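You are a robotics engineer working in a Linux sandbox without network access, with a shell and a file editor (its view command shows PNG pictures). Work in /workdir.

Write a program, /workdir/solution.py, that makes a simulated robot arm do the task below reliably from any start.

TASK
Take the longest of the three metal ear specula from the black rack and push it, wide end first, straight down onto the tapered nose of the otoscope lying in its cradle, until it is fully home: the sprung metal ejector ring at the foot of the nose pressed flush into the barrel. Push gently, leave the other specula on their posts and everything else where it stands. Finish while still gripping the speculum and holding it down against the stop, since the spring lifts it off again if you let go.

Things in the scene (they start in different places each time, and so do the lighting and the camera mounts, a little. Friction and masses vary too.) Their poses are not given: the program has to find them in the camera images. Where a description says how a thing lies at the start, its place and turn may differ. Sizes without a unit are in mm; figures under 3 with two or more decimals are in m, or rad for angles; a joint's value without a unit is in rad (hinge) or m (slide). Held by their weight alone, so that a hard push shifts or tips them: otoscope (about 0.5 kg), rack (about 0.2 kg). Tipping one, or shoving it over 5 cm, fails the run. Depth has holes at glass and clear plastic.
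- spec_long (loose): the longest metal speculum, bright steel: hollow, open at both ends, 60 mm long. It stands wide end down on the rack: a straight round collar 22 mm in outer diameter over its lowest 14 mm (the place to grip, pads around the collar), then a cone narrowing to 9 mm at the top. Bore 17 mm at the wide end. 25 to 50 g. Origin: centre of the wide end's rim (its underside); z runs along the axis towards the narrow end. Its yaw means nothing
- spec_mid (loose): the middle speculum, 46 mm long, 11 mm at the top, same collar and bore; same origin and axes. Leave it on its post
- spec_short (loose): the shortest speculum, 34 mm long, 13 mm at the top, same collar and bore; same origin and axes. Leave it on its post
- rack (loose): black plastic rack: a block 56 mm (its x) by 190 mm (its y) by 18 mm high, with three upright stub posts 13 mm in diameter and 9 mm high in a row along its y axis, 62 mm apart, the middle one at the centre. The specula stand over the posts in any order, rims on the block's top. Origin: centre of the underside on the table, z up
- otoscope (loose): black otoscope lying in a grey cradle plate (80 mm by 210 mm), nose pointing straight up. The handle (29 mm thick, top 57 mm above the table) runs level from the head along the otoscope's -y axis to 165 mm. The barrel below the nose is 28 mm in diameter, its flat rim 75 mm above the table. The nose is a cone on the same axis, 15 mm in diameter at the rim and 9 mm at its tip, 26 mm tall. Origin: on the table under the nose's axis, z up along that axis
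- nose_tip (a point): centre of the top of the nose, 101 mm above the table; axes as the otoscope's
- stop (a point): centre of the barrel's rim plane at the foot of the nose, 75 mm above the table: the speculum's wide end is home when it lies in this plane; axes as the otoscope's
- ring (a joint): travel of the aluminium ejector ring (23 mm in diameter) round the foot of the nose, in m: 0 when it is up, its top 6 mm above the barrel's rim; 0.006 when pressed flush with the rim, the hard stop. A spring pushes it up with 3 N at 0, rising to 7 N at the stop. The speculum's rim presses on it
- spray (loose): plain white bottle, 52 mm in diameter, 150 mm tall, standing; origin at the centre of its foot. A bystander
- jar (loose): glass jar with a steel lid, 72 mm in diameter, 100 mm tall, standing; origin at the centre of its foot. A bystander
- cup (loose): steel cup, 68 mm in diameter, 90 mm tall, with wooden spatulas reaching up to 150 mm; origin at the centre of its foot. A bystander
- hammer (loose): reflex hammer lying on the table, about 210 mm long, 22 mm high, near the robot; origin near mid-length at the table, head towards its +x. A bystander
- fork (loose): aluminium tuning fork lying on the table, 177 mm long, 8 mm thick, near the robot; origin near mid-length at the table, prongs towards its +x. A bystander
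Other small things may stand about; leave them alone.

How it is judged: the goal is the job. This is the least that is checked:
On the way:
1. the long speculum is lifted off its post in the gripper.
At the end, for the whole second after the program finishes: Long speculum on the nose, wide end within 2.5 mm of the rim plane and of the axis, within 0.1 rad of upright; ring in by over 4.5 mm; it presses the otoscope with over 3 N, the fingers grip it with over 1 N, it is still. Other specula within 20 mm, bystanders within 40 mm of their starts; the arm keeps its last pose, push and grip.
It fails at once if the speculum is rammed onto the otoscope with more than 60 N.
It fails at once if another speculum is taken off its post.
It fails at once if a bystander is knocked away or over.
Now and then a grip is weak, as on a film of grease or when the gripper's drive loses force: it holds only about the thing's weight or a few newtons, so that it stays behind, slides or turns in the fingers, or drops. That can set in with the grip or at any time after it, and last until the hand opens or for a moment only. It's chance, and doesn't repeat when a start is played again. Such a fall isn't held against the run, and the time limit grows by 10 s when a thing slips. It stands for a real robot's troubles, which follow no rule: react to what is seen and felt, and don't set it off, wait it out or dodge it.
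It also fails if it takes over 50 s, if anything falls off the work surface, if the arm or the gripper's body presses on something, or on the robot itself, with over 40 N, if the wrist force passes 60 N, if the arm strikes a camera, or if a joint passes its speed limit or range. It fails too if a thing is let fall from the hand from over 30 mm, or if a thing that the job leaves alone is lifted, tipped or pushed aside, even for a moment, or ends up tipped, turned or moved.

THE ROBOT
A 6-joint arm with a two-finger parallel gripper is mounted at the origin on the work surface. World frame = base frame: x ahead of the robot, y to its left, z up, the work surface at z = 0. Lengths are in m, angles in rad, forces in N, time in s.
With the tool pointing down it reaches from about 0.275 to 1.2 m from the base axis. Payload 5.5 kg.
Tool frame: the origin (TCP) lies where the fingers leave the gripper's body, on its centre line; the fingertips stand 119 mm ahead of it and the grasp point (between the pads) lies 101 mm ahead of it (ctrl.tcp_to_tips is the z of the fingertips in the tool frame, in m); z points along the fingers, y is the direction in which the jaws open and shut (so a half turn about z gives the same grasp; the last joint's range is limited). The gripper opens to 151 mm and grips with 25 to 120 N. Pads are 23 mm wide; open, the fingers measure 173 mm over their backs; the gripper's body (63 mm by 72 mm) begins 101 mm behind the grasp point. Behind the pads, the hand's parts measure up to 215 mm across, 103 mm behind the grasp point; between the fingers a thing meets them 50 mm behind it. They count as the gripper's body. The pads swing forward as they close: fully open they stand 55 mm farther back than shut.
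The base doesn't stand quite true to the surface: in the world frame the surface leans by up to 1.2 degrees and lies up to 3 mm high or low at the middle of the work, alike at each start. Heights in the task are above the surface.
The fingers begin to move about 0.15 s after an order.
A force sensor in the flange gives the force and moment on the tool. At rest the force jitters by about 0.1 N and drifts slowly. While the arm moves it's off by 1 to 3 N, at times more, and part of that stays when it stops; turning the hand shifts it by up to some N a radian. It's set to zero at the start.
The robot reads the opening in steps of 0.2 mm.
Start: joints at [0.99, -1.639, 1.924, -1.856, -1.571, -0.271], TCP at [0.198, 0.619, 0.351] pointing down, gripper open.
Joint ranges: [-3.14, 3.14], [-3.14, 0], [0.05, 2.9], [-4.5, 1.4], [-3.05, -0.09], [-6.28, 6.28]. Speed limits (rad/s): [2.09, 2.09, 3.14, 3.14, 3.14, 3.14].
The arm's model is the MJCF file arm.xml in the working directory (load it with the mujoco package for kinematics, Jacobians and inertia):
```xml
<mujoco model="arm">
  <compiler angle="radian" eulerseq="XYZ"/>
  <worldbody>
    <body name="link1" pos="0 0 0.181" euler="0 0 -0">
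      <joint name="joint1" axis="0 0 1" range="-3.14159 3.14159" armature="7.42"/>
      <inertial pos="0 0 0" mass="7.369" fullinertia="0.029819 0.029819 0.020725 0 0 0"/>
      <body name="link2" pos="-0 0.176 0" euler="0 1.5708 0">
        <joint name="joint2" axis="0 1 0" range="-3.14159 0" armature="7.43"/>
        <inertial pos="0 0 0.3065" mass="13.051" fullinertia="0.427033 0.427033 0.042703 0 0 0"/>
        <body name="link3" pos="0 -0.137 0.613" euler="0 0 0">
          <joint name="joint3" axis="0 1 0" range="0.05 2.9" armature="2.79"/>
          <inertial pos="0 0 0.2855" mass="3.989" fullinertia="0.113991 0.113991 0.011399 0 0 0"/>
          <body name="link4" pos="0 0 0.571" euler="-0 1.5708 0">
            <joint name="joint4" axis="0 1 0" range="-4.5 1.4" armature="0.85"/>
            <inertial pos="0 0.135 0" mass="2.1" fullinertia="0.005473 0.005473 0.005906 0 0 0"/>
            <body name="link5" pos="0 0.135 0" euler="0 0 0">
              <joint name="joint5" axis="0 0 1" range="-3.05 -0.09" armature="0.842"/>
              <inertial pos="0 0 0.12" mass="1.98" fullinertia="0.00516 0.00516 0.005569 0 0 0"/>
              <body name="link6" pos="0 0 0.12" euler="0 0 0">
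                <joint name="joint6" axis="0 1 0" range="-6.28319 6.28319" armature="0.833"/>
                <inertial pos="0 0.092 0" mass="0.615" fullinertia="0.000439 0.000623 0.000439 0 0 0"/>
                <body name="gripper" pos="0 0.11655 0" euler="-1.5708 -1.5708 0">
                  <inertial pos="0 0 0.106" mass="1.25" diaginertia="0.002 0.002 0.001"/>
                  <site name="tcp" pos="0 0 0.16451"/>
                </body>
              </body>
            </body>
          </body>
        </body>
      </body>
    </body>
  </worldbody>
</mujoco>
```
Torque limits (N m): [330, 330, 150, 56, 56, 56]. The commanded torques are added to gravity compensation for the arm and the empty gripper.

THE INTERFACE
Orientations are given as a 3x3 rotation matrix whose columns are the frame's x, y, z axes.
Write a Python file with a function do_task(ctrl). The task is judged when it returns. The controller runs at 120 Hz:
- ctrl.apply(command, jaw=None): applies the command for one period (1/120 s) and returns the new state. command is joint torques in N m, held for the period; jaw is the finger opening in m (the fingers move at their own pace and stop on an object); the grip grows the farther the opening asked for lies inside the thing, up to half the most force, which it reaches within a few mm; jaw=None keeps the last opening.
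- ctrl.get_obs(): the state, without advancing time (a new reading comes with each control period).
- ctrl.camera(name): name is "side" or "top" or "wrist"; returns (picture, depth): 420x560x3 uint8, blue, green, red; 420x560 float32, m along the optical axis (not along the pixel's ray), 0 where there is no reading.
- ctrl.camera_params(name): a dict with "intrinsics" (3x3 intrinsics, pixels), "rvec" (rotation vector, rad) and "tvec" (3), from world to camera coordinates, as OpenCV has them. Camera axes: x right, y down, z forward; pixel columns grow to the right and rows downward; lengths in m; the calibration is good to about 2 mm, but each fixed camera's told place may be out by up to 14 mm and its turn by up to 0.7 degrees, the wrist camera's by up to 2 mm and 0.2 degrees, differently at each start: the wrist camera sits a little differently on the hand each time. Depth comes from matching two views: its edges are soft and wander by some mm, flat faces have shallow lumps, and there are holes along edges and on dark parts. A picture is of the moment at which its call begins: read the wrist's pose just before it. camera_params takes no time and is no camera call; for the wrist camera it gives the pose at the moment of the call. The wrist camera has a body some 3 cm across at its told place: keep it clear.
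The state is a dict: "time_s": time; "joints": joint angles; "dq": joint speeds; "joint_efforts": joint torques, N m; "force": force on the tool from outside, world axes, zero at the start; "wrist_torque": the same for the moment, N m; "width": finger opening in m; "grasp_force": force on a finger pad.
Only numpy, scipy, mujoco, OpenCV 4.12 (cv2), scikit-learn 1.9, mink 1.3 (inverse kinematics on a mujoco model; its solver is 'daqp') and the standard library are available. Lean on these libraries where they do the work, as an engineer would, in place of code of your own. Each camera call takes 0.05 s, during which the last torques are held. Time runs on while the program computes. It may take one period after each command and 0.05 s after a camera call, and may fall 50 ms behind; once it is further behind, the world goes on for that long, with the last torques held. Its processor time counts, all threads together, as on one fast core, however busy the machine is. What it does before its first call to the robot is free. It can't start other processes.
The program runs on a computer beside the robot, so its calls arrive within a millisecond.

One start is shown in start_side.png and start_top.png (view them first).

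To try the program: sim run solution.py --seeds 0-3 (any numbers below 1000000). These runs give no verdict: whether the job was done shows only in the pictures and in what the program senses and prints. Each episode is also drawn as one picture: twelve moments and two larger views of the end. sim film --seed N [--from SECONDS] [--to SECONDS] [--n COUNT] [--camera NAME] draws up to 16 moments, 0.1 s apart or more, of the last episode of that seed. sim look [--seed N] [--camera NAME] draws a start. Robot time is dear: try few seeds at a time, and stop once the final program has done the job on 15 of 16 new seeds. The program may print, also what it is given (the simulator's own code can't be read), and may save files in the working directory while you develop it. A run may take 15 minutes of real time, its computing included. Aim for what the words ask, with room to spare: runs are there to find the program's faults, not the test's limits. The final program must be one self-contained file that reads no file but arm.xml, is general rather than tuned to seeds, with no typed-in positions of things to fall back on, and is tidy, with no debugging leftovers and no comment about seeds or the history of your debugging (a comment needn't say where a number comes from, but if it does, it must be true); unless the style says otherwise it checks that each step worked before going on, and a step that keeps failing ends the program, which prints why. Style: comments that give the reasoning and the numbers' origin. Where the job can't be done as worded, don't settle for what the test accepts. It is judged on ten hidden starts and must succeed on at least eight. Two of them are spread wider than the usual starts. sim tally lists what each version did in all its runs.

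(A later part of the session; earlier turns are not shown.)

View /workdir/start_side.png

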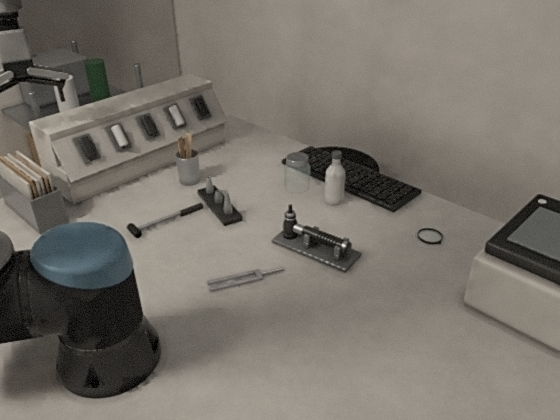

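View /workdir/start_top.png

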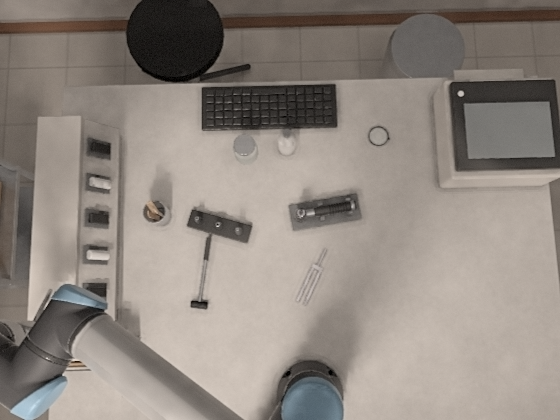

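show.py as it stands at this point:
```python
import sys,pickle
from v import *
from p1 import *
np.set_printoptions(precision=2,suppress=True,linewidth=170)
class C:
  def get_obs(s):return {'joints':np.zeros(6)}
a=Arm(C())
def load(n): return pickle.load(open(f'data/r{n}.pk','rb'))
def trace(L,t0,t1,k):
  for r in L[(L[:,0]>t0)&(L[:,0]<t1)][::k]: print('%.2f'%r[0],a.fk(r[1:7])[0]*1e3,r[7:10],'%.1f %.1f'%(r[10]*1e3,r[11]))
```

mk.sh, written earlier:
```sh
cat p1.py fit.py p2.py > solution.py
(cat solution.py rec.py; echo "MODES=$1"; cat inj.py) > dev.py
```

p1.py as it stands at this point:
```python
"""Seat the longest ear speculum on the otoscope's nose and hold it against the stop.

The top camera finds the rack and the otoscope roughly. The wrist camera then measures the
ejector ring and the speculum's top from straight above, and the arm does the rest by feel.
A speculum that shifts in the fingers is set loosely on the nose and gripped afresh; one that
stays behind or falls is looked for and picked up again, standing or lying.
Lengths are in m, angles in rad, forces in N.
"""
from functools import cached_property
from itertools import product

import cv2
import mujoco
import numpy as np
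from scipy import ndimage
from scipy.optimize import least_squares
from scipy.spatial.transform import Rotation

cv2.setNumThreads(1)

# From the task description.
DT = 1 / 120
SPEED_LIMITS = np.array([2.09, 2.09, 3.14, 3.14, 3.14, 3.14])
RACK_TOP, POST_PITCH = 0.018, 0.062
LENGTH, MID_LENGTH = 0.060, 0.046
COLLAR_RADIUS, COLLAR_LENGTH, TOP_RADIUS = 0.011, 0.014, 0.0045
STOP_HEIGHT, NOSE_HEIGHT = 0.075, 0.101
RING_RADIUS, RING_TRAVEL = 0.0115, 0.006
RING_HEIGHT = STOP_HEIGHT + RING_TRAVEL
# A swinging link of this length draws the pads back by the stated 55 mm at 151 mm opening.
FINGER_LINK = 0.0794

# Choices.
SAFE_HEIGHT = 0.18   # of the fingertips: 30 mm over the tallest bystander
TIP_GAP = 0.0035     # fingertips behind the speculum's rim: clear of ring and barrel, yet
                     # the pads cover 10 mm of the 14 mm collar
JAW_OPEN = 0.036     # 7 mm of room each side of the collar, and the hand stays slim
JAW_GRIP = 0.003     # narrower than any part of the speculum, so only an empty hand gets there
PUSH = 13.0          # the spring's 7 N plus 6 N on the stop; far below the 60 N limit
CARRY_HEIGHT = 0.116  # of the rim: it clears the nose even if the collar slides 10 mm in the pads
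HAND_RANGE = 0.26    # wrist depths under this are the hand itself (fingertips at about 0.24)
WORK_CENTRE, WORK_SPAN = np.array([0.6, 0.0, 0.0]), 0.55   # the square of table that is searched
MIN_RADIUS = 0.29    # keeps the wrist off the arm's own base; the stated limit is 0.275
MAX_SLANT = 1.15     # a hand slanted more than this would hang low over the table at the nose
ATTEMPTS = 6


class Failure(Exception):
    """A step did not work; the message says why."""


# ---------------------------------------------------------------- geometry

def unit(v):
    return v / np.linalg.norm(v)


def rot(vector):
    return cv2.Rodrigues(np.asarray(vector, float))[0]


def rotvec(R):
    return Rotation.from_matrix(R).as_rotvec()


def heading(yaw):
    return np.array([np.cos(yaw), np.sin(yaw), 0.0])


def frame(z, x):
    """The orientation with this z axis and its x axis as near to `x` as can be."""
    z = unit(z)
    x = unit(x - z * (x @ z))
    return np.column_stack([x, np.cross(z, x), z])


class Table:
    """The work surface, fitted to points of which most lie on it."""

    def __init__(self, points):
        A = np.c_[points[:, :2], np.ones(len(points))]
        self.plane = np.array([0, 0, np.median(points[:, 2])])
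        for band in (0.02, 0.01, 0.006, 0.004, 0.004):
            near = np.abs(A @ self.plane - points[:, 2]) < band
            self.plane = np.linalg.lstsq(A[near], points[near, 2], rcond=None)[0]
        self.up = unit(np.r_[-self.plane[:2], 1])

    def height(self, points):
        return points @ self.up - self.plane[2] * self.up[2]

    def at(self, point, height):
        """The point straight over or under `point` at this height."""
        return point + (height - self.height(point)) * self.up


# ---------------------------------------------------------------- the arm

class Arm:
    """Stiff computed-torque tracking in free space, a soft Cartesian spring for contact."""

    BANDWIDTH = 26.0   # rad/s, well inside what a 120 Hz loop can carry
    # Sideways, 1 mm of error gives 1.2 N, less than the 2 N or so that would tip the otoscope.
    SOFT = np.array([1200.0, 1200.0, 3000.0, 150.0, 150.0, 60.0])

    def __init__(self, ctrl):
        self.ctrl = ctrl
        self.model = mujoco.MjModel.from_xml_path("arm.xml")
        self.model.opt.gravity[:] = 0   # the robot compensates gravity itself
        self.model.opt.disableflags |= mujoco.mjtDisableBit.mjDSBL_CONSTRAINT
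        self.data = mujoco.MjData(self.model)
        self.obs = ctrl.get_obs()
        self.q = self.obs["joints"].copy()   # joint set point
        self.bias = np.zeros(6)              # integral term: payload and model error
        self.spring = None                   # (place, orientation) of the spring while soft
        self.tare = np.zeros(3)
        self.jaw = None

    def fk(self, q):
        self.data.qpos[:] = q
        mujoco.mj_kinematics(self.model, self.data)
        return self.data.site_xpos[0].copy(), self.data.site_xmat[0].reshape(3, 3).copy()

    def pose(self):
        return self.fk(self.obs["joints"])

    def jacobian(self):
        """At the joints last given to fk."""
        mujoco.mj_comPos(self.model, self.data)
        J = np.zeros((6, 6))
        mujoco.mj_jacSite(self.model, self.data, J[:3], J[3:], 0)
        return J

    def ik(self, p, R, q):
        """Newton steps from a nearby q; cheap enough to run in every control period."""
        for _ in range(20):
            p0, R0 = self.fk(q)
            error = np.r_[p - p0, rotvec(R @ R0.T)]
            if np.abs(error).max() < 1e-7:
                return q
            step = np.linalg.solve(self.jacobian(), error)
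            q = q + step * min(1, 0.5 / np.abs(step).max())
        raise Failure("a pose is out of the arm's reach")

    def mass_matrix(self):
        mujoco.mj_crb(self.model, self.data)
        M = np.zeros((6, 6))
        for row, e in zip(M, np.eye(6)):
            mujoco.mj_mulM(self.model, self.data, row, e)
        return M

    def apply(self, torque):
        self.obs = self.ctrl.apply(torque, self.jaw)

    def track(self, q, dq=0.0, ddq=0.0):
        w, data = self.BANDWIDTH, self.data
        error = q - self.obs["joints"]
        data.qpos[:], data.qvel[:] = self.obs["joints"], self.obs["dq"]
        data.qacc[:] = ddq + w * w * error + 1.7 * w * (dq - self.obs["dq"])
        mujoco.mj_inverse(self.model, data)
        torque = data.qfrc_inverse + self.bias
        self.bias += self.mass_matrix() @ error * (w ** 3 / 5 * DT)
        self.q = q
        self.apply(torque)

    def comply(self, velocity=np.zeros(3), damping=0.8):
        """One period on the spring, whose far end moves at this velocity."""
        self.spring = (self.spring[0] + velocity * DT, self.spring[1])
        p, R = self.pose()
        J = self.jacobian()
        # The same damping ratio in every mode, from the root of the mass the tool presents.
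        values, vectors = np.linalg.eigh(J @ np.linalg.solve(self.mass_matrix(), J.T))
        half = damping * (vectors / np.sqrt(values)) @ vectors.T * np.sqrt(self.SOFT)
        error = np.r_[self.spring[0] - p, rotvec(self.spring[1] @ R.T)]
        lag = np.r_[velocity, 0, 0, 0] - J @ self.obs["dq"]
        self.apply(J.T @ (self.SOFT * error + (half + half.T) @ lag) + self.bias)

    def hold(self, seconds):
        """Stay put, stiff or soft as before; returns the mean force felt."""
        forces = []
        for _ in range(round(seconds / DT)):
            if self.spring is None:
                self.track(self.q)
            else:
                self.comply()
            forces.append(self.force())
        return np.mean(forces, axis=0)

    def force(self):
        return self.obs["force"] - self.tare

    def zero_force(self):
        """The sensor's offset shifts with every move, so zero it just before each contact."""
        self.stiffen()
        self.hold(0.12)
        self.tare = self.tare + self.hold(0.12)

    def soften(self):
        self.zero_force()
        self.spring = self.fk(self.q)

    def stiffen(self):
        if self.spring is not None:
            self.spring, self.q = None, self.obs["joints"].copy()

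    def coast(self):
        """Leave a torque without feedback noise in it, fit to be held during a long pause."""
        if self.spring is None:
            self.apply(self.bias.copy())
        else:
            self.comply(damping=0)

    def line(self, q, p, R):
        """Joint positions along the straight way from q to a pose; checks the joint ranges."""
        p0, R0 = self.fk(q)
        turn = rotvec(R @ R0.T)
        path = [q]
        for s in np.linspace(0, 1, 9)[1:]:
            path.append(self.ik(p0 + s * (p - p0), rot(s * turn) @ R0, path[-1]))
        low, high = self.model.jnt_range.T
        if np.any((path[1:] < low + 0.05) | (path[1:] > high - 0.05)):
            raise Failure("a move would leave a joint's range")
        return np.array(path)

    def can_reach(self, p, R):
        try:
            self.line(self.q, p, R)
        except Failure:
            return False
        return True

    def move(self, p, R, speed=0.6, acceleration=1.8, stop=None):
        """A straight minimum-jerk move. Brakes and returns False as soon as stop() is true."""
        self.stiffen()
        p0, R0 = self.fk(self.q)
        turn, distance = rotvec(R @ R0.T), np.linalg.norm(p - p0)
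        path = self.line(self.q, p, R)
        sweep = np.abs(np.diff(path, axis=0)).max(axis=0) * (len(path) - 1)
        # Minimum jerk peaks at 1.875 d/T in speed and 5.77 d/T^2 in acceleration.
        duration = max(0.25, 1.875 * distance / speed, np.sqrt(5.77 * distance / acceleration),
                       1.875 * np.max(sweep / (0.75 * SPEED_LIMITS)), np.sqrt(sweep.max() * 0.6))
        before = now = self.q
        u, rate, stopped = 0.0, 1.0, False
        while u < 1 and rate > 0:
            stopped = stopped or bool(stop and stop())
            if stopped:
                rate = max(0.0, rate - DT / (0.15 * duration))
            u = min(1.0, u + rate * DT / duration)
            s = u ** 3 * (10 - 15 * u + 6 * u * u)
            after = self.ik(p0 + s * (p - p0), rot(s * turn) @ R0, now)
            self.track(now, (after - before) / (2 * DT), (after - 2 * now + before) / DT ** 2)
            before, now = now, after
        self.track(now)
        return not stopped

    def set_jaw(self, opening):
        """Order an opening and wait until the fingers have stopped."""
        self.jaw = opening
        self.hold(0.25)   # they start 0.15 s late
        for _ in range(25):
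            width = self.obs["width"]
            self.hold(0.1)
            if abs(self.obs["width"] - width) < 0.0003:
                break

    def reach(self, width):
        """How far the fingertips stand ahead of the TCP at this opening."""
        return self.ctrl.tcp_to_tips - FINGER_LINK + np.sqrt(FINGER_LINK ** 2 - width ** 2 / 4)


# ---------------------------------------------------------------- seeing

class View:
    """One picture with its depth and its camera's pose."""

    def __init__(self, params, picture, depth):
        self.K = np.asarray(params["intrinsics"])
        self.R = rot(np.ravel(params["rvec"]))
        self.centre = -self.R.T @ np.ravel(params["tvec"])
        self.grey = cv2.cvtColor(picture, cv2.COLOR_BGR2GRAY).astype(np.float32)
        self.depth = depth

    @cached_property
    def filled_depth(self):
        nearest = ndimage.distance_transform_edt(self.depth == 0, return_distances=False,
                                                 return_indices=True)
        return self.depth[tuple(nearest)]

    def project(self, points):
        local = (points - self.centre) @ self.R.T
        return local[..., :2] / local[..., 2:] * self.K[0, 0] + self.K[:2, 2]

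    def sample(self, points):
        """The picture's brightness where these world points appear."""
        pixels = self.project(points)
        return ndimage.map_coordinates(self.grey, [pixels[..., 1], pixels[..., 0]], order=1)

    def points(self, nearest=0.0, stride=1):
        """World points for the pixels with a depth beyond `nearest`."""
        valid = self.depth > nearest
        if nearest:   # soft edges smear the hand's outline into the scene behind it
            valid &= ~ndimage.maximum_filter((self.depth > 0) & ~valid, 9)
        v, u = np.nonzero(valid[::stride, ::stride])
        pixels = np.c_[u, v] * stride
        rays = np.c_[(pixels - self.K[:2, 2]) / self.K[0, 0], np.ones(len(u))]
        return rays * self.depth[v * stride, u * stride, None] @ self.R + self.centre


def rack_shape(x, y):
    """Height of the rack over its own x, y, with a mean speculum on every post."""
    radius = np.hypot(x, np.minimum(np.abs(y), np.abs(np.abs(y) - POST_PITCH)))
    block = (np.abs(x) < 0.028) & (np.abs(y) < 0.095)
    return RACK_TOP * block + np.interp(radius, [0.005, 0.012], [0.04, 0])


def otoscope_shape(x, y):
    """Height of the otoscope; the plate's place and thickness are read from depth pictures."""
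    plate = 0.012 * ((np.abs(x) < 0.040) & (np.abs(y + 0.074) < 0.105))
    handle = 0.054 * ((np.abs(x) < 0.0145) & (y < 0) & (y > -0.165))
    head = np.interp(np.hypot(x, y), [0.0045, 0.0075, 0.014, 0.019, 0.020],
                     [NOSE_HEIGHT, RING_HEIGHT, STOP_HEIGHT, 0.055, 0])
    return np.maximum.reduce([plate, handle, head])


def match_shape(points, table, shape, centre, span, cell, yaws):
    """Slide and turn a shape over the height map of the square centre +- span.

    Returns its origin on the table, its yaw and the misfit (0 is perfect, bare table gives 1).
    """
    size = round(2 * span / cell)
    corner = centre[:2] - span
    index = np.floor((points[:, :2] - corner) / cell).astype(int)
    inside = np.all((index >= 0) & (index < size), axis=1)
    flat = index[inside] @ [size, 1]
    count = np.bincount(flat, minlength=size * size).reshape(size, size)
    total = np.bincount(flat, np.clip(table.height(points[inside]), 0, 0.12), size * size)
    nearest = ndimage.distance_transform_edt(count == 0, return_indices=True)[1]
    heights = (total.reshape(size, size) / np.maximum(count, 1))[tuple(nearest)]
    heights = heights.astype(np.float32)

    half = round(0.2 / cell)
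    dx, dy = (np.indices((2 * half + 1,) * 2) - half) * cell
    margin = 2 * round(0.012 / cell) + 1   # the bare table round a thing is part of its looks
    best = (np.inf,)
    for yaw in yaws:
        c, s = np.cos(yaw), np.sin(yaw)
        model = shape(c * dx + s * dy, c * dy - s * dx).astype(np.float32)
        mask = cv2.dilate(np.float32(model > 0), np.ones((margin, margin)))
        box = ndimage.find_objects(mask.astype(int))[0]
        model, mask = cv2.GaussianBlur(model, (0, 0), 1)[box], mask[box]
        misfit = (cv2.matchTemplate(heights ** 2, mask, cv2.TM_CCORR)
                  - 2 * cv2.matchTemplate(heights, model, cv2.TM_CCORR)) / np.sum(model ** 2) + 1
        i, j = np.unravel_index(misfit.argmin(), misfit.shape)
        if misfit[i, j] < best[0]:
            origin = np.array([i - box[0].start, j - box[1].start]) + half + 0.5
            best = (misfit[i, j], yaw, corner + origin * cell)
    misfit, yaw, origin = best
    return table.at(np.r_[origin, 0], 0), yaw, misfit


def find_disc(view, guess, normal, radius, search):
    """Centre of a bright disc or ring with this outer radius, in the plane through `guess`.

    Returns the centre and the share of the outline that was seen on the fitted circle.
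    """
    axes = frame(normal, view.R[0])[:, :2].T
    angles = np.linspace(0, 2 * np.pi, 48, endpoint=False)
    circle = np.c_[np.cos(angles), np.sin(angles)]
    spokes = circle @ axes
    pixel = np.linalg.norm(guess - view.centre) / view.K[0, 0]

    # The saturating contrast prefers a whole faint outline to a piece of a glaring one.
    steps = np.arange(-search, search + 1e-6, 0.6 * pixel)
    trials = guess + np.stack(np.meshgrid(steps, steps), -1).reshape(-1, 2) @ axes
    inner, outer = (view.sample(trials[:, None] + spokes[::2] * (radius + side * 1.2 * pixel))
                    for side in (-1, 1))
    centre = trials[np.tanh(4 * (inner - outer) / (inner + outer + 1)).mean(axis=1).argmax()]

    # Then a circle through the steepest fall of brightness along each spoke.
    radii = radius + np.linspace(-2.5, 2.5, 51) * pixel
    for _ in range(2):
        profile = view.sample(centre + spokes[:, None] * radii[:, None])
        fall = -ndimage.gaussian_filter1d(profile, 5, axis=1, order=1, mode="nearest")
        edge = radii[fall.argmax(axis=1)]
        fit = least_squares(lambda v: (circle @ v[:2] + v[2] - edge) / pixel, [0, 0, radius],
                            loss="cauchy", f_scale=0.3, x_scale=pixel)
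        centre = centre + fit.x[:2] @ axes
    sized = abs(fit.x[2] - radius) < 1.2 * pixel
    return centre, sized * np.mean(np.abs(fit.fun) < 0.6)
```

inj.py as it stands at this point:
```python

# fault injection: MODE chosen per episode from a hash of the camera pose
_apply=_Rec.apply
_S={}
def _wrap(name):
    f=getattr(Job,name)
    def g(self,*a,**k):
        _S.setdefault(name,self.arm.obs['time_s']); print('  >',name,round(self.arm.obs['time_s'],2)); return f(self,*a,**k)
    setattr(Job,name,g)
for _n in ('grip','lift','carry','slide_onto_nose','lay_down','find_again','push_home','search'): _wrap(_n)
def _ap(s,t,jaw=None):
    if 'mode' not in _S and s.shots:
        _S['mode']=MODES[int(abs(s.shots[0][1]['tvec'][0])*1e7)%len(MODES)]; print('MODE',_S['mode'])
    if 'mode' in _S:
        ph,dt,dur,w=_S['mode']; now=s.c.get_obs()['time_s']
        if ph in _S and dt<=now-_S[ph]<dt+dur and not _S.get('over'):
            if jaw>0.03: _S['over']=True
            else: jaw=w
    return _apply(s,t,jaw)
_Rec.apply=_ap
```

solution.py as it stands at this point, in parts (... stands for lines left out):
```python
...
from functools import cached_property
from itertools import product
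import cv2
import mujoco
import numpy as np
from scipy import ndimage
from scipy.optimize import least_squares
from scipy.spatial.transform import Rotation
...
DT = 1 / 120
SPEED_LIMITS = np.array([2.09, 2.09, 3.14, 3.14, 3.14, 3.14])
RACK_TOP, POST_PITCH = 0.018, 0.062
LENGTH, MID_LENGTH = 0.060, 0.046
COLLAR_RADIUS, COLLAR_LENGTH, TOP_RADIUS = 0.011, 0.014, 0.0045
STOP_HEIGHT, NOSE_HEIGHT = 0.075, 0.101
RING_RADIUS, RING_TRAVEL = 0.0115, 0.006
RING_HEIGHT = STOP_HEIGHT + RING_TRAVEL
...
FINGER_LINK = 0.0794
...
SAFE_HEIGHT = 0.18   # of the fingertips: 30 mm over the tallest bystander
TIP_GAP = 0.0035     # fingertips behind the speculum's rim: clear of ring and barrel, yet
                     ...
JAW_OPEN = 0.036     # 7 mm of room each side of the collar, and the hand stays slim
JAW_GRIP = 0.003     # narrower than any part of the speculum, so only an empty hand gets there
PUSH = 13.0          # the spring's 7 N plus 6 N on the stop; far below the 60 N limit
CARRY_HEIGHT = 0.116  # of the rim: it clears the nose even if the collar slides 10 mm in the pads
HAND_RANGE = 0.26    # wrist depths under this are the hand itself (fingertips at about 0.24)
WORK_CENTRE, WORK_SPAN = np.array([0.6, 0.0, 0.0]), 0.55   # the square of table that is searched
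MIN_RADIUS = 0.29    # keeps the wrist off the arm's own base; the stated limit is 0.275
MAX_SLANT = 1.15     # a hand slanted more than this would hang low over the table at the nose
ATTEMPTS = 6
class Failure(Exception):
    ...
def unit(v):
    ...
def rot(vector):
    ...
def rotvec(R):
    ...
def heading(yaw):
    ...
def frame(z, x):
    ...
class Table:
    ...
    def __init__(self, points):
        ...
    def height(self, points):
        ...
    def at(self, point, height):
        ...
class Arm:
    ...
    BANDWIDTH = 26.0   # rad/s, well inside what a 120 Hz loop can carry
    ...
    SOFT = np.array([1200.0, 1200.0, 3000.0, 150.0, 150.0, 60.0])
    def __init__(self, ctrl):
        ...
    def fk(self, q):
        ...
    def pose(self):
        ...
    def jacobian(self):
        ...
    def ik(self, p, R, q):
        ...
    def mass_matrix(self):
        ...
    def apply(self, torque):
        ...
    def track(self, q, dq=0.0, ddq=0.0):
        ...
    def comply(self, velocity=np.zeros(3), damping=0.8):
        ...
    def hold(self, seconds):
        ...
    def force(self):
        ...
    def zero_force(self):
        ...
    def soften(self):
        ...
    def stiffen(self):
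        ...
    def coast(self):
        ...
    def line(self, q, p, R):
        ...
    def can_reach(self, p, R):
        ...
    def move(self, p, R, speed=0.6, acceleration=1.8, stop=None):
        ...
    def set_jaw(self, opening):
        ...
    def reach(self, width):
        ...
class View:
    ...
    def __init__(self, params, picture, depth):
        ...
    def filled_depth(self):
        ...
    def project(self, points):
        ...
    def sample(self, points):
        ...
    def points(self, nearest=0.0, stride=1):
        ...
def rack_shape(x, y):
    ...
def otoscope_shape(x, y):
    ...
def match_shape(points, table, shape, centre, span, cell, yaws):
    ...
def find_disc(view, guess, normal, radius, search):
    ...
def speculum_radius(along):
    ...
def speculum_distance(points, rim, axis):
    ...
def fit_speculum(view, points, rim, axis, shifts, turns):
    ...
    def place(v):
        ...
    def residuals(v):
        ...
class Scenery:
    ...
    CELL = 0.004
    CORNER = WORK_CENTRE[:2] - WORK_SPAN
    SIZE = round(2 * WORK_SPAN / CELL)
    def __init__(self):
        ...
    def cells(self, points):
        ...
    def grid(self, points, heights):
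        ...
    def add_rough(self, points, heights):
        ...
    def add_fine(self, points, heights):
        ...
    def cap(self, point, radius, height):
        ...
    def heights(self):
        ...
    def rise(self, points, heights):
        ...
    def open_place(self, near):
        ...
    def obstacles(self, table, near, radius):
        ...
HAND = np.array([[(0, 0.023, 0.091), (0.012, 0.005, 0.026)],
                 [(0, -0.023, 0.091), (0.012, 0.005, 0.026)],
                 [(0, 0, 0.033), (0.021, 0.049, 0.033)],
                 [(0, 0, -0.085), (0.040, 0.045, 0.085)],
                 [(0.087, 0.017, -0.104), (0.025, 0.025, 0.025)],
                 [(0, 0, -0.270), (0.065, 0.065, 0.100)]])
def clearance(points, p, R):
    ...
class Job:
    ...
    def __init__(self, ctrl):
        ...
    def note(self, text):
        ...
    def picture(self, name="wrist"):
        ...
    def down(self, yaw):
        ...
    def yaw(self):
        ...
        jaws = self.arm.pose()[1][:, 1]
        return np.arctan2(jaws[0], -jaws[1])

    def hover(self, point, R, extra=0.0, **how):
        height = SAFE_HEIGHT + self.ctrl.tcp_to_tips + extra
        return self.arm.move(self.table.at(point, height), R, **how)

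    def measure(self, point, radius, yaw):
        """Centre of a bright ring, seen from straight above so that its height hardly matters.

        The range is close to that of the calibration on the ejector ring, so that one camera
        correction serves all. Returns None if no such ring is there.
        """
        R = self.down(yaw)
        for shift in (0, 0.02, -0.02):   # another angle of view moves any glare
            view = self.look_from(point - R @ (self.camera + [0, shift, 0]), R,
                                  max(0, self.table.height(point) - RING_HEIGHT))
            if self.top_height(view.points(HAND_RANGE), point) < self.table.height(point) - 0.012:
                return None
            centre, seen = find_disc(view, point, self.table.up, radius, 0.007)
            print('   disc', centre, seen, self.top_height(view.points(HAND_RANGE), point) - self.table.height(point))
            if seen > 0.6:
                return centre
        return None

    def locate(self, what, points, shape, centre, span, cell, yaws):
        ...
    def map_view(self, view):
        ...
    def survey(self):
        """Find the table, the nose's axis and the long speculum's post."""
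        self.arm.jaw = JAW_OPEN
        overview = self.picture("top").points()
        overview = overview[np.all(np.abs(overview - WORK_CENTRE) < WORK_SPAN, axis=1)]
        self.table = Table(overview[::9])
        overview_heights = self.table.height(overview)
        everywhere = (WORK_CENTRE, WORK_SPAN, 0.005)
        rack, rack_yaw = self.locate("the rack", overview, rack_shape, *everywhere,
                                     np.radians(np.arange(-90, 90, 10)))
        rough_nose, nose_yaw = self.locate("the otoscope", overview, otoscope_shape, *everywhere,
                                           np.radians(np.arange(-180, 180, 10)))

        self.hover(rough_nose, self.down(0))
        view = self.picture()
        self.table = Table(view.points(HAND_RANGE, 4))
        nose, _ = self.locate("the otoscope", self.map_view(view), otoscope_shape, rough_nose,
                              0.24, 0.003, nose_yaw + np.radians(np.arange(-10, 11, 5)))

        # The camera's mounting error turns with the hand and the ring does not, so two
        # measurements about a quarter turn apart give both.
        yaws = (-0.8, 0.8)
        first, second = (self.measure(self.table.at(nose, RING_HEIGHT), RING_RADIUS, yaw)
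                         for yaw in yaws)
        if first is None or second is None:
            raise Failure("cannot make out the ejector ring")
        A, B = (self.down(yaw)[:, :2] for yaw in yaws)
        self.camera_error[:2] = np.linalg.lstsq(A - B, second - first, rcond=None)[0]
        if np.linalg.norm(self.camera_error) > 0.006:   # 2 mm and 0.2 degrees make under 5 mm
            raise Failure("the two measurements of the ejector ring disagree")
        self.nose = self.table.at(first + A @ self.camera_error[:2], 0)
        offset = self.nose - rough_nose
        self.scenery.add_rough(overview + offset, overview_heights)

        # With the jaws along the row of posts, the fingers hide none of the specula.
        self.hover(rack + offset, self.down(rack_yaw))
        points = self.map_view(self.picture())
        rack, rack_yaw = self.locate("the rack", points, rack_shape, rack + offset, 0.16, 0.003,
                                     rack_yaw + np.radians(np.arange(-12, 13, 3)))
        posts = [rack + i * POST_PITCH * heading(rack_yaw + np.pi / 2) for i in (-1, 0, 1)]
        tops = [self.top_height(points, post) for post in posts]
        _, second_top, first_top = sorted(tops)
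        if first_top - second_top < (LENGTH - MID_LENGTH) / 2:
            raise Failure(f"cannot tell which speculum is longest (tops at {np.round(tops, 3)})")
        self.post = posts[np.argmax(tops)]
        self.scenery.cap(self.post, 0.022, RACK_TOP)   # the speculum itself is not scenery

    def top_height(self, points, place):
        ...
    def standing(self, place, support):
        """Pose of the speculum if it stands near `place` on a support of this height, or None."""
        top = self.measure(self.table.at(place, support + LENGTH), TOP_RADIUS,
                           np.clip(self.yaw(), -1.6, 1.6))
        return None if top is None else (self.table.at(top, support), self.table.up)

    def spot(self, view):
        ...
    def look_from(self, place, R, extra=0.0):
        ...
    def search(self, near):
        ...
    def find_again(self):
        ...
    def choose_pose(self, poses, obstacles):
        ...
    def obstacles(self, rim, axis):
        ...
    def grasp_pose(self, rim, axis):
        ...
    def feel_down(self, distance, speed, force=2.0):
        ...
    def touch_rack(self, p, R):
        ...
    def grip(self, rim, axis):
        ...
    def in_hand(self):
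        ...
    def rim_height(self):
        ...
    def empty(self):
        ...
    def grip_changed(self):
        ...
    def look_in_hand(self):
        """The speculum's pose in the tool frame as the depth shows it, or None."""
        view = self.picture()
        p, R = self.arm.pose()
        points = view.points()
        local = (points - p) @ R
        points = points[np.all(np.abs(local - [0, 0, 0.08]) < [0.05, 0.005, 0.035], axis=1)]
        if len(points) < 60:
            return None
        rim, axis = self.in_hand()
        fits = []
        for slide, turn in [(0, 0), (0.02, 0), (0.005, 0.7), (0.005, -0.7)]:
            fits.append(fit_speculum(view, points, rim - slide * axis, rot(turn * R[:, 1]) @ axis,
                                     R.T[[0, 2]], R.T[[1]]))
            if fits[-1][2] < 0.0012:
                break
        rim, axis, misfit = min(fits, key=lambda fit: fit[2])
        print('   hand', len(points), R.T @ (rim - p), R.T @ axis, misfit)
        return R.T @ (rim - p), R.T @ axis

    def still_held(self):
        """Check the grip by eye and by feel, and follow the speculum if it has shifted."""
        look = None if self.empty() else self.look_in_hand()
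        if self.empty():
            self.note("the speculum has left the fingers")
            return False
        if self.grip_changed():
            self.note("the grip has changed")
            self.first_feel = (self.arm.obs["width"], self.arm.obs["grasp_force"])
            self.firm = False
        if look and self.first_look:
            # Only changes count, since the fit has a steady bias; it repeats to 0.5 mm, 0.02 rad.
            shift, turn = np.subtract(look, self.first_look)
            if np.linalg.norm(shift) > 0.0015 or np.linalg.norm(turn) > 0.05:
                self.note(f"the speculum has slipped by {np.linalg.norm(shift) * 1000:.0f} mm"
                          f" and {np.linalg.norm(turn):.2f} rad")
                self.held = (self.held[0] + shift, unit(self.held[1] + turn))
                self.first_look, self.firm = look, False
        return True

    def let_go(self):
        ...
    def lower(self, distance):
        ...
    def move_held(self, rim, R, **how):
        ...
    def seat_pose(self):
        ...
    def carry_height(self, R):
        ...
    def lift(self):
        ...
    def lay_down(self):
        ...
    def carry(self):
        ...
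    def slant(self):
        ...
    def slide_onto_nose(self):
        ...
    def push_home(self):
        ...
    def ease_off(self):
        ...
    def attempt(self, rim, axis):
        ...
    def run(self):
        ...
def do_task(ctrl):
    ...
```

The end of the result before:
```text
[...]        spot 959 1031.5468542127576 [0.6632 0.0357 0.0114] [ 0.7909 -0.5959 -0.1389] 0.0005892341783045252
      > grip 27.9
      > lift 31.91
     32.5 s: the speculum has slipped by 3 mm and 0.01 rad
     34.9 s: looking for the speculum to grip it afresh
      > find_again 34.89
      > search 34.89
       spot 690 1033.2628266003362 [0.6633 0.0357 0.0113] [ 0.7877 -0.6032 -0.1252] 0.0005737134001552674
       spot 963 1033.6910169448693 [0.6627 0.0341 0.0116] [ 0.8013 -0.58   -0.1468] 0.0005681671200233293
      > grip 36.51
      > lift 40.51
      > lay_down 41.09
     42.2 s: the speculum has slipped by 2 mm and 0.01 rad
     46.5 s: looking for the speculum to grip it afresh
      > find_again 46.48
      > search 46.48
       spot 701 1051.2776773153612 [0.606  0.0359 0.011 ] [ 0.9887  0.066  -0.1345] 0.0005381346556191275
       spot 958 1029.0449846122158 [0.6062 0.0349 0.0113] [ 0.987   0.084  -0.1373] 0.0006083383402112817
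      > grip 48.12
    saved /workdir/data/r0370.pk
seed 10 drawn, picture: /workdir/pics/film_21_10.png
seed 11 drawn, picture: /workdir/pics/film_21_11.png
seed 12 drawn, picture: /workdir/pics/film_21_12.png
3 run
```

```bash
cd /workdir; python -c "
from show import *
I=[]
L,S=load('1301');I+=[S[-1][2]]
L,S=load('2745');J=[s for s in S if 29.7<s[4]['time_s']<31.8];I+=[cv2.resize(s[2][30:135,210:350],None,fx=4,fy=4,interpolation=2) for s in J]
L,S=load('0370');J=[s for s in S if 22<s[4]['time_s']<24.2];I+=[cv2.resize(s[2][120:330,130:410],None,fx=2,fy=2,interpolation=2) for s in J]+[cv2.resize(hm(s[3],s[3],.15,.3)[120:330,130:410],None,fx=2,fy=2) for s in J[:1]]
print(len(I))
cv2.imwrite('m.png',np.vstack([np.hstack(I[i:i+3]) for i in (0,3)]))
"
```

View /workdir/m.png

View /workdir/pics/film_21_11.png

```text
6
```

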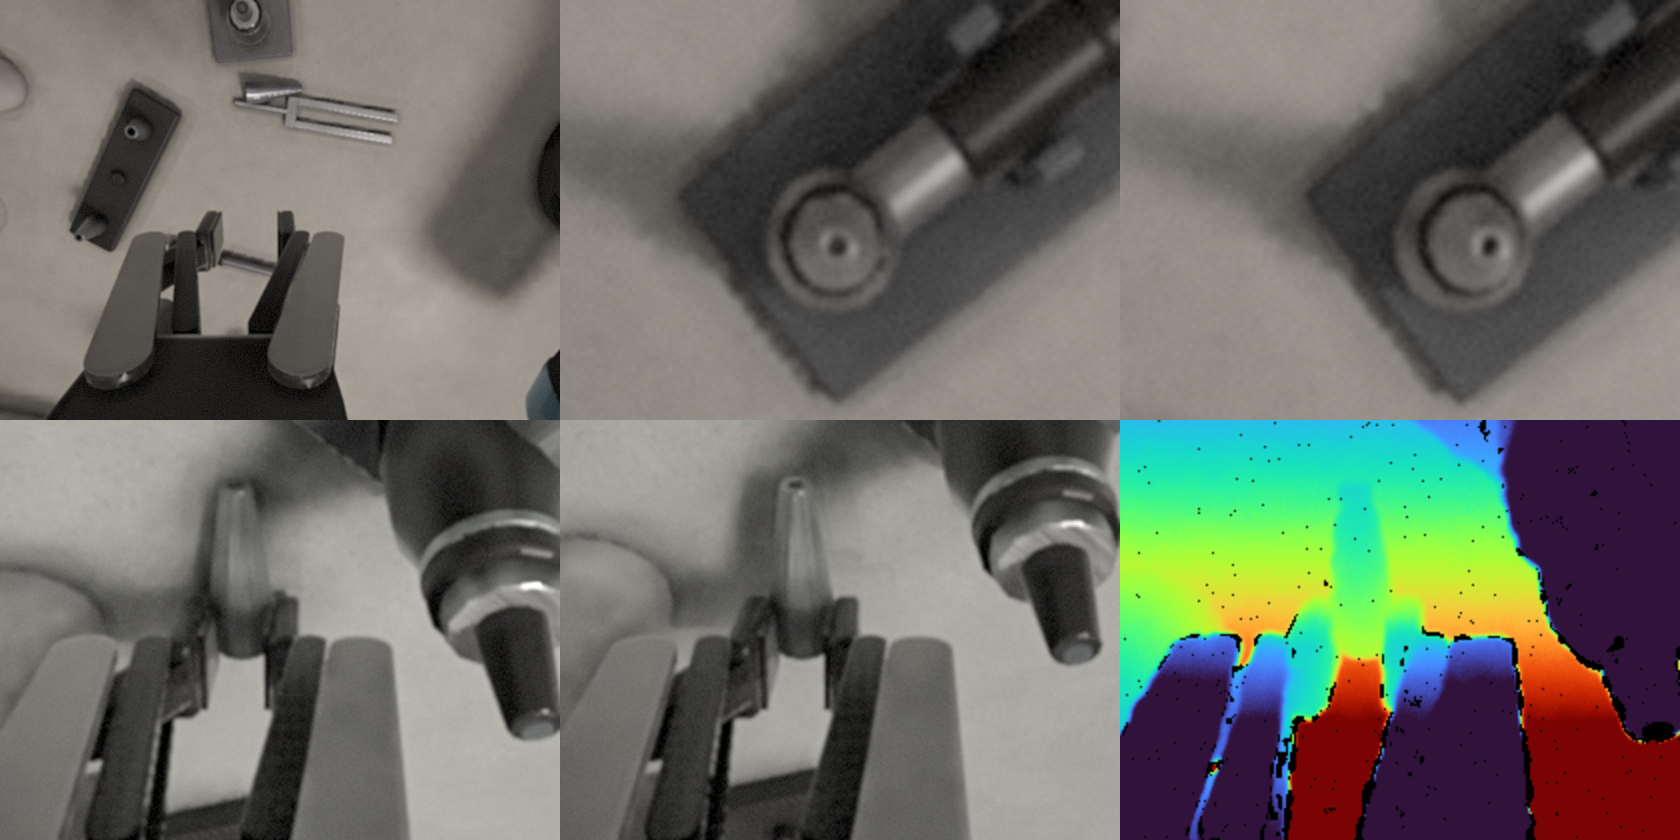

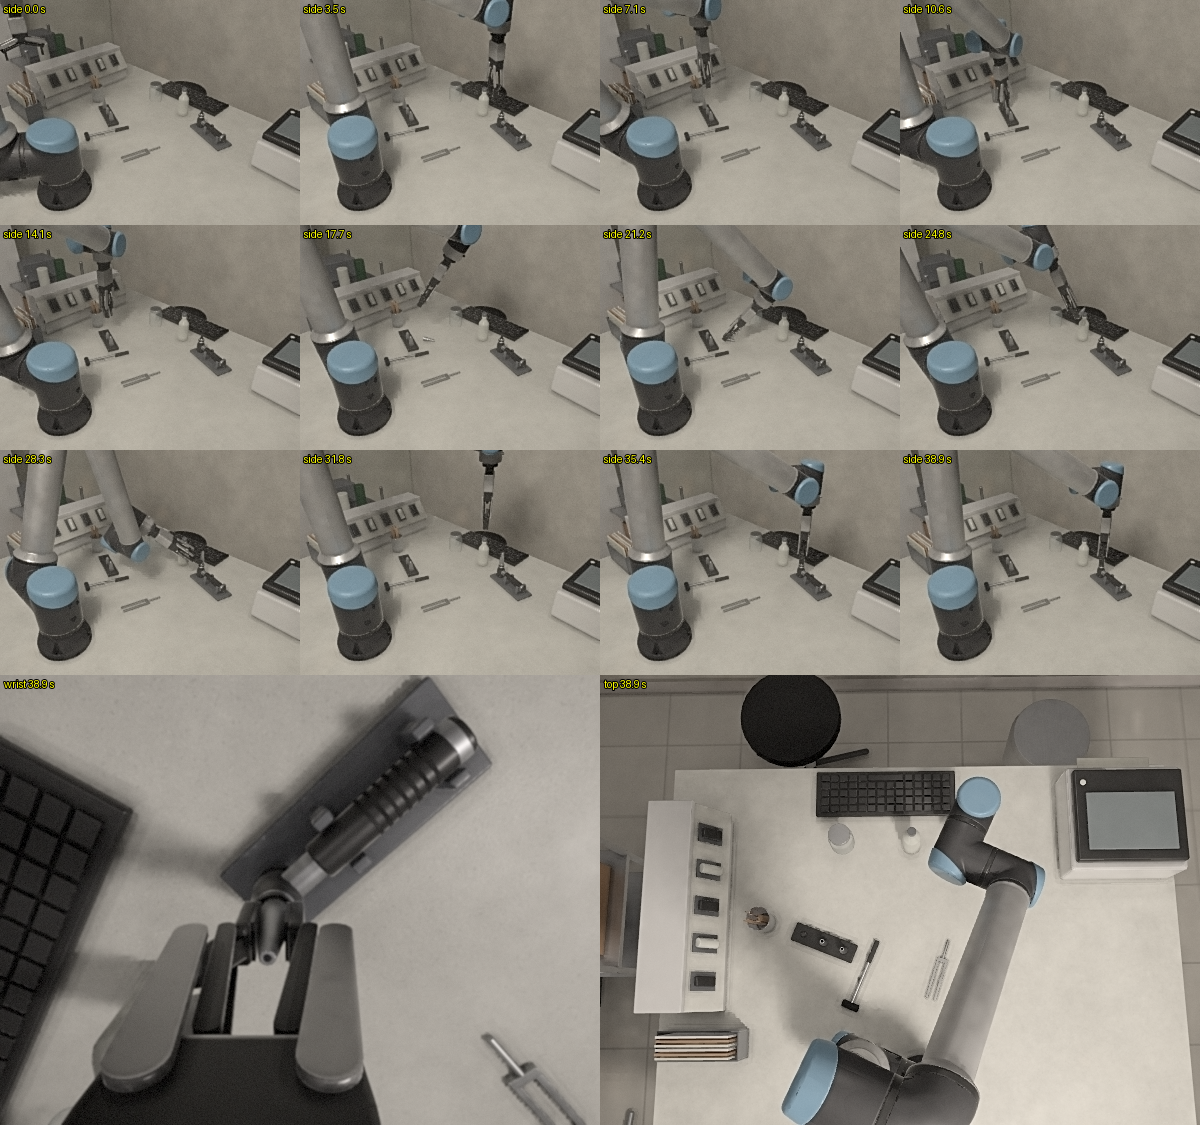

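```bash
cd /workdir; python - <<'E'
s=open('p1.py').read()
s=s[:s.index('def find_disc')]+'''def find_circles(view, guess, normal, edges):
    """Common centre of circular edges within 7 mm of `guess`, in the plane through it.

    An edge is (radius, 1) if it is brighter inside, (radius, -1) if darker. Returns the centre
    and the share of the edges, weighted by contrast, that lies on the fitted circles.
    """
    angles = np.linspace(0, 2 * np.pi, 36, endpoint=False)
    circle = np.tile(np.c_[np.cos(angles), np.sin(angles)], (len(edges), 1))
    which = np.repeat(np.arange(len(edges)), len(angles))
    nominal = np.array([radius for radius, _ in edges])
    radius, sign = np.array(edges)[which].T
    axes = frame(normal, view.R[0])[:, :2].T
    spokes = circle @ axes
    pixel = np.linalg.norm(guess - view.centre) / view.K[0, 0]

    # The saturating contrast prefers a whole faint outline to a piece of a glaring one.
    steps = np.arange(-0.007, 0.007, 0.6 * pixel)
    trials = guess + np.stack(np.meshgrid(steps, steps), -1).reshape(-1, 2) @ axes
    inner, outer = (view.sample(trials[:, None] + spokes * (radius[:, None] + side * 1.2 * pixel))
                    for side in (-1, 1))
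    centre = trials[np.tanh(4 * sign * (inner - outer) / (inner + outer + 1)).sum(axis=1).argmax()]

    # Then circles through the steepest change of brightness along each spoke.
    offsets = np.linspace(-2, 2, 41) * pixel
    for _ in range(2):
        profile = view.sample(centre + spokes[:, None] * (radius[:, None] + offsets)[..., None])
        change = -sign[:, None] * ndimage.gaussian_filter1d(profile, 5, order=1, mode="nearest")
        found = offsets[change.argmax(axis=1)] / pixel
        contrast = np.maximum(change.max(axis=1), 1e-6)
        weight = np.minimum(1, contrast / np.percentile(contrast, 70))
        fit = least_squares(lambda v: weight * (circle @ v[:2] + v[2 + which] - found),
                            np.zeros(2 + len(edges)), loss="cauchy", f_scale=0.3)
        centre = centre + fit.x[:2] * pixel @ axes
    on_circle = (np.abs(fit.fun) < 0.6 * weight) & (np.abs(fit.x[2 + which]) < 1.2)
    global DBG; DBG = fit.x[2:]*pixel*1e3
    return centre, np.average(on_circle, weights=weight)
'''
s=s.replace("    nominal = np.array([radius for radius, _ in edges])\n","")
s=s.replace('''# A swinging link''','''# The speculum's top is a bright ring round a dark hole, whose radius is read from pictures.
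RING_EDGES, TOP_EDGES = [(RING_RADIUS, 1)], [(TOP_RADIUS, 1), (0.0021, -1)]
# A swinging link''')
open('p1.py','w').write(s)
s=open('p2.py').read()
def rep(a,b):
    global s
    assert s.count(a)==1,(a,s.count(a)); s=s.replace(a,b)
rep("def measure(self, point, radius, yaw)","def measure(self, point, edges, yaw)")
rep("find_disc(view, point, self.table.up, radius, 0.007)","find_circles(view, point, self.table.up, edges)")
rep("RING_HEIGHT), RING_RADIUS, yaw","RING_HEIGHT), RING_EDGES, yaw")
rep("support + LENGTH), TOP_RADIUS,","support + LENGTH), TOP_EDGES,")
rep('''        local = (points - p) @ R
        points = points[np.all(np.abs(local - [0, 0, 0.08]) < [0.05, 0.005, 0.035], axis=1)]
''','''        # Keep the slice between the pads, less whatever the speculum may be lying on.
        x, y, z = ((points - p) @ R).T
        ahead = 0.115 + 0.015 * np.sin(self.slant())
        points = points[(np.abs(x) < 0.065) & (np.abs(y) < 0.005) & (z > 0.045) & (z < ahead)]
        ground = np.minimum(self.scenery.heights()[self.scenery.cells(points)], RACK_TOP)
        points = points[self.table.height(points) > ground + 0.004]
''')
rep('''            # Only changes count, since the fit has a steady bias; it repeats to 0.5 mm, 0.02 rad.
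            shift, turn = np.subtract(look, self.first_look)
            if np.linalg.norm(shift) > 0.0015 or''','''            # Only changes count, since the fit has a steady bias. It repeats to about 1 mm and
            # 0.03 rad; along a slanted speculum, less well.
            shift, turn = np.subtract(look, self.first_look)
            if np.linalg.norm(shift) > 0.0018 + 0.002 * self.slant() or''')
rep("or np.linalg.norm(turn) > 0.05:","or np.linalg.norm(turn) > 0.06:")
open('p2.py','w').write(s)
E
cat > t3.py <<'E'
from show import *
import p1,glob
for f in glob.glob('data/r*.pk'):
  L,S=load(f[6:10]);idx=[2,3,5]+([i for i,s in enumerate(S) if 29.7<s[4]['time_s']<31.8] if '2745' in f else [])
  for i in idx:
    V=View(*S[i][1:4]);P=V.points(.26);T=Table(P[::19]);h=.081 if i<4 else (.078 if i==5 else .141)
    g=T.at(V.centre,h);c,seen=find_circles(V,g,T.up,RING_EDGES if i<4 else TOP_EDGES);d=p1.DBG
    o=''
    if i>4: o=[(find_circles(V,g,T.up,[e])[0]-c)[:2]*1e3 for e in TOP_EDGES]
    print(f[6:10],i,(c-g)[:2]*1e3,round(seen,2),d,o)
E
python t3.py
```

```text
0370 2 [3.09 0.27] 1.0 [0.01] 
0370 3 [2.79 1.95] 1.0 [-0.] 
0370 5 [ 1.4  -1.19] 1.0 [ 0.01 -0.57] [array([0.  , 0.01]), array([-0., -0.])]
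2009 2 [4.04 0.01] 1.0 [-0.03] 
2009 3 [3.81 0.94] 0.97 [-0.02] 
2009 5 [1.55 1.68] 1.0 [-0.11 -0.6 ] [array([-0.03,  0.04]), array([ 0.  , -0.02])]
3789 2 [2.61 0.49] 1.0 [-0.07] 
3789 3 [0.86 1.22] 1.0 [-0.03] 
3789 5 [-0.39  0.64] 1.0 [-0.11 -0.61] [array([0.04, 0.05]), array([-0.01, -0.02])]
3407 2 [3.09 0.17] 1.0 [-0.05] 
3407 3 [1.32 0.06] 0.97 [-0.03] 
3407 5 [-0.84 -1.42] 1.0 [-0.04 -0.59] [array([-0.03, -0.05]), array([0.01, 0.02])]
2745 2 [ 4.98 -0.34] 1.0 [-0.17] 
2745 3 [ 4.69 -1.96] 0.97 [-0.19] 
2745 5 [-0.77 -1.56] 1.0 [-0.1  -0.62] [array([-0.05, -0.02]), array([0.01, 0.  ])]
2745 16 [-1.62  0.31] 1.0 [-0.14 -0.28] [array([5.52, 2.65]), array([ 0.02, -0.  ])]
2745 17 [-8.3  -1.05] 0.72 [ 1.28 -0.63] [array([5.98, 0.7 ]), array([ 4.56, -5.4 ])]
1535 2 [3.27 0.88] 1.0 [-0.01] 
1535 3 [3.5  1.64] 1.0 [-0.03] 
1535 5 [ 1.14 -1.43] 1.0 [-0.06 -0.58] [array([-0.02,  0.02]), array([ 0.01, -0.01])]
1301 2 [2.73 2.15] 0.97 [-0.] 
1301 3 [0.64 0.94] 0.97 [-0.02] 
1301 5 [1.04 0.93] 1.0 [-0.05 -0.55] [array([-0.03, -0.01]), array([ 0.  , -0.01])]
2330 2 [4.94 1.45] 1.0 [-0.07] 
2330 3 [5.66 0.63] 0.98 [-0.01] 
2330 5 [-1.31  1.23] 1.0 [-0.08 -0.68] [array([0.04, 0.03]), array([-0.02, -0.  ])]
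3396 2 [0.86 2.63] 0.98 [-0.05] 
3396 3 [0.54 1.04] 1.0 [-0.01] 
3396 5 [0.85 1.02] 1.0 [-0.02 -0.53] [array([-0.06, -0.09]), array([0.03, 0.02])]
9566 2 [0.68 2.12] 1.0 [-0.05] 
9566 3 [0.05 3.24] 1.0 [-0.07] 
9566 5 [ 2.23 -0.1 ] 1.0 [-0.15 -0.56] [array([ 0.  , -0.04]), array([-0.01,  0.02])]
3926 2 [ 4.96 -0.14] 1.0 [-0.15] 
3926 3 [ 2.47 -0.52] 1.0 [-0.1] 
3926 5 [-1.   1.7] 1.0 [-0.15 -0.44] [array([-0.12, -0.02]), array([ 0.02, -0.02])]
5013 2 [ 2.09 -0.99] 0.99 [0.01] 
5013 3 [2.31 1.52] 0.97 [-0.01] 
5013 5 [ 4.13 -1.82] 1.0 [-0.08 -0.7 ] [array([-0.11, -0.01]), array([ 0.02, -0.  ])]
```

```bash
cd /workdir; sed -i 's/(0.0021, -1)/(0.0015, -1)/; s/np.arange(-0.007, 0.007, 0.6/np.arange(-0.01, 0.01, 0.6/; s/edges within 7 mm of/edges within 10 mm of/; /global DBG/d' p1.py
python - <<'E'
s=open('inj.py').read()
s=s[:s.index('def _ap(')]+'''def _ap(s,t,jaw=None):
    if 'mode' not in _S and s.shots:
        _S['mode']=MODES[int(abs(s.shots[0][1]['tvec'][0])*1e7)%len(MODES)]; print('MODE',_S['mode'])
    _S['spoof']=False
    if 'mode' in _S:
        ph,dt,dur,w,spoof=_S['mode']; o=s.c.get_obs(); now=o['time_s']
        if ph in _S and dt<=now-_S[ph]<dt+dur+.4 and not _S.get('over'):
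            _S.setdefault('feel',dict(width=o['width'],grasp_force=o['grasp_force']))
            if jaw>0.03: _S['over']=True
            else:
                _S['spoof']=spoof
                if now-_S[ph]<dt+dur: jaw=w
    return _sp(_apply(s,t,jaw))
def _sp(o): return {**o,**_S['feel']} if _S.get('spoof') else o
_Rec.apply=_ap
_Rec.get_obs=lambda s:_sp(s.c.get_obs())
'''
open('inj.py','w').write(s)
E
r(){ sh mk.sh "[$1]"; sim run dev.py --seeds $2 | grep -v -e disc -e drawn -e '^1 run'; }
r "('lift',0,5,0.0225,True)" 13; r "('push_home',0,5,0.0212,True)" 14;  r "('carry',1.0,0.075,0.03,True)" 15; r "('carry',1.3,0.3,0.026,False)" 12
```

```text
seed 13: ran (25.57 s, 0.26 s of it while the program computed)
  peaks (forces smoothed over 0.04 s; joint_speed as a share of its limit): {'wrist_N': 17.97, 'joint_speed': 0.75}
  printed:
    MODE ('lift', 0, 5, 0.0225, True)
      > grip 7.42
       hand 1021 [-0.0011 -0.      0.1227] [ 0.0184 -0.     -0.9998] 0.0011201193928692904
      > lift 11.56
       hand 718 [-0.0012  0.      0.138 ] [ 0.0219 -0.     -0.9998] 0.0010783824707184396
     12.1 s: the speculum has slipped by 15 mm and 0.00 rad
     13.6 s: looking for the speculum to grip it afresh
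      > find_again 13.62
      > grip 14.32
       hand 1025 [-0.0005  0.      0.1228] [ 0.0088  0.     -1.    ] 0.0011456915795777737
      > lift 18.07
       hand 1011 [-0.0004 -0.      0.1228] [ 0.0001  0.     -1.    ] 0.000789862163123301
      > carry 18.65
       hand 1002 [-0.0007  0.      0.1229] [ 0.0134 -0.     -0.9999] 0.0009906845041453335
       hand 963 [-0.0006 -0.      0.1231] [ 0.0075  0.     -1.    ] 0.0006122949758248818
      > slide_onto_nose 20.52
      > push_home 22.43
       hand 989 [-0.0004 -0.      0.123 ] [ 0.0015 -0.     -1.    ] 0.0007488919200454575
     24.3 s: pushing with 13.3 N, ring in by 5.7 mm, rim -0.3 mm from the stop's height
     24.3 s: the speculum is home
    saved /workdir/data/r3913.pk
seed 14: ran (20.75 s, 0.25 s of it while the program computed)
  peaks (forces smoothed over 0.04 s; joint_speed as a share of its limit): {'wrist_N': 18.6, 'joint_speed': 0.74}
  printed:
    MODE ('push_home', 0, 5, 0.0212, True)
      > grip 8.1
       hand 946 [-0.0002  0.      0.1232] [ 0.0019  0.     -1.    ] 0.001067943874538693
      > lift 12.24
       hand 963 [-0.0007  0.      0.1231] [ 0.0202 -0.     -0.9998] 0.0009274212807922072
      > carry 12.82
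       hand 939 [-0.0005 -0.      0.1235] [ 0.0151  0.     -0.9999] 0.0006185849653343444
       hand 942 [-0.0006 -0.      0.1234] [ 0.0183 -0.     -0.9998] 0.0006108376822388465
      > slide_onto_nose 15.62
      > push_home 17.5
       hand 977 [-0.0005  0.      0.1225] [ 0.0115 -0.     -0.9999] 0.0007177539851665255
     19.4 s: pushing with 13.1 N, ring in by 6.6 mm, rim -0.4 mm from the stop's height
     19.4 s: the speculum is home
    saved /workdir/data/r0226.pk
seed 15: stopped at 50.00 s: out of time (50.0 s, 1.02 s of it while the program computed)
  peaks (forces smoothed over 0.04 s; joint_speed as a share of its limit): {'wrist_N': 4.59, 'joint_speed': 0.75}
  printed:
    MODE ('carry', 1.0, 0.075, 0.03, True)
      > grip 7.49
       hand 1029 [ 0.0001 -0.      0.1237] [-0.0024  0.     -1.    ] 0.0019923710634074444
      > lift 11.61
       hand 959 [-0.0002 -0.      0.1237] [ 0.0017  0.     -1.    ] 0.0009400858655134107
      > carry 12.24
       hand 953 [-0.0002  0.      0.1234] [ 0.0057  0.     -1.    ] 0.0007323293450365927
     13.9 s: the speculum has left the fingers
     15.0 s: looking for the speculum to grip it afresh
      > find_again 15.03
      > search 15.03
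       spot 642 933.10317379912 [0.6579 0.0507 0.0091] [ 0.7782 -0.6144 -0.1296] 0.0005536387922871026
       spot 856 917.8247713774358 [0.6593 0.0513 0.0093] [ 0.768  -0.6249 -0.1403] 0.0005952891552655506
      > grip 16.33
     20.9 s: the fingers missed the collar
     22.4 s: looking for the speculum to grip it afresh
      > find_again 22.36
      > search 22.36
       spot 592 920.6868892052778 [0.6573 0.052  0.0094] [ 0.7891 -0.6007 -0.1285] 0.0006834248253150115
       spot 845 914.5835595126897 [0.6581 0.0521 0.0094] [ 0.7715 -0.6231 -0.1284] 0.0006556464144804354
      > grip 24.21
     28.3 s: the fingers missed the collar
     29.8 s: looking for the speculum to grip it afresh
      > find_again 29.79
      > search 29.79
       spot 588 913.2323183341945 [0.6563 0.0529 0.0093] [ 0.7836 -0.6111 -0.1123] 0.0007059137212482373
       spot 843 910.731313999019 [0.6583 0.052  0.0094] [ 0.7708 -0.623  -0.1328] 0.0005824431338435587
      > grip 31.68
     35.8 s: the fingers missed the collar
     37.3 s: looking for the speculum to grip it afresh
      > find_again 37.26
      > search 37.26
       spot 587 911.4707374576947 [0.657  0.053  0.0098] [ 0.759  -0.638  -0.1297] 0.000679401902340905
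       spot 831 898.7612974592305 [0.6588 0.0511 0.0093] [ 0.774  -0.6187 -0.1346] 0.0006173103298708591
      > grip 39.13
     43.3 s: the fingers missed the collar
     44.8 s: looking for the speculum to grip it afresh
      > find_again 44.78
      > search 44.78
       spot 566 879.9092237492056 [0.6575 0.0521 0.009 ] [ 0.7785 -0.6163 -0.1188] 0.000800401933747774
       spot 826 894.2001673099982 [0.6585 0.0509 0.0091] [ 0.7781 -0.6148 -0.1288] 0.0006411428528827008
      > grip 46.66
    saved /workdir/data/r9365.pk
seed 12: ran (18.7 s, 0.49 s of it while the program computed)
  peaks (forces smoothed over 0.04 s; joint_speed as a share of its limit): {'wrist_N': 4.44, 'joint_speed': 0.75}
  printed:
    MODE ('carry', 1.3, 0.3, 0.026, False)
      > grip 7.86
       hand 963 [-0.0008  0.      0.123 ] [ 0.0263  0.     -0.9997] 0.0016213323527001849
      > lift 12.01
       hand 977 [-0.0007  0.      0.1232] [ 0.0226 -0.     -0.9997] 0.0006293123265159492
      > carry 12.65
       hand 948 [-0.0009 -0.      0.1229] [ 0.0303 -0.     -0.9995] 0.0007883519515113174
     14.5 s: the grip has changed
     14.6 s: the speculum has left the fingers
     15.8 s: looking for the speculum to grip it afresh
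      > find_again 15.77
      > search 15.77
       spot 510 821.7283654877562 [ 0.6469 -0.0264  0.0103] [-0.3163 -0.9353 -0.159 ] 0.000701175590931908
       spot 894 938.0299300196032 [ 0.6498 -0.0247  0.0106] [-0.3796 -0.9142 -0.1419] 0.0005558020361142758
      > grip 17.33
     17.3 s: giving up: there is no room for the hand
    saved /workdir/data/r0370.pk
```

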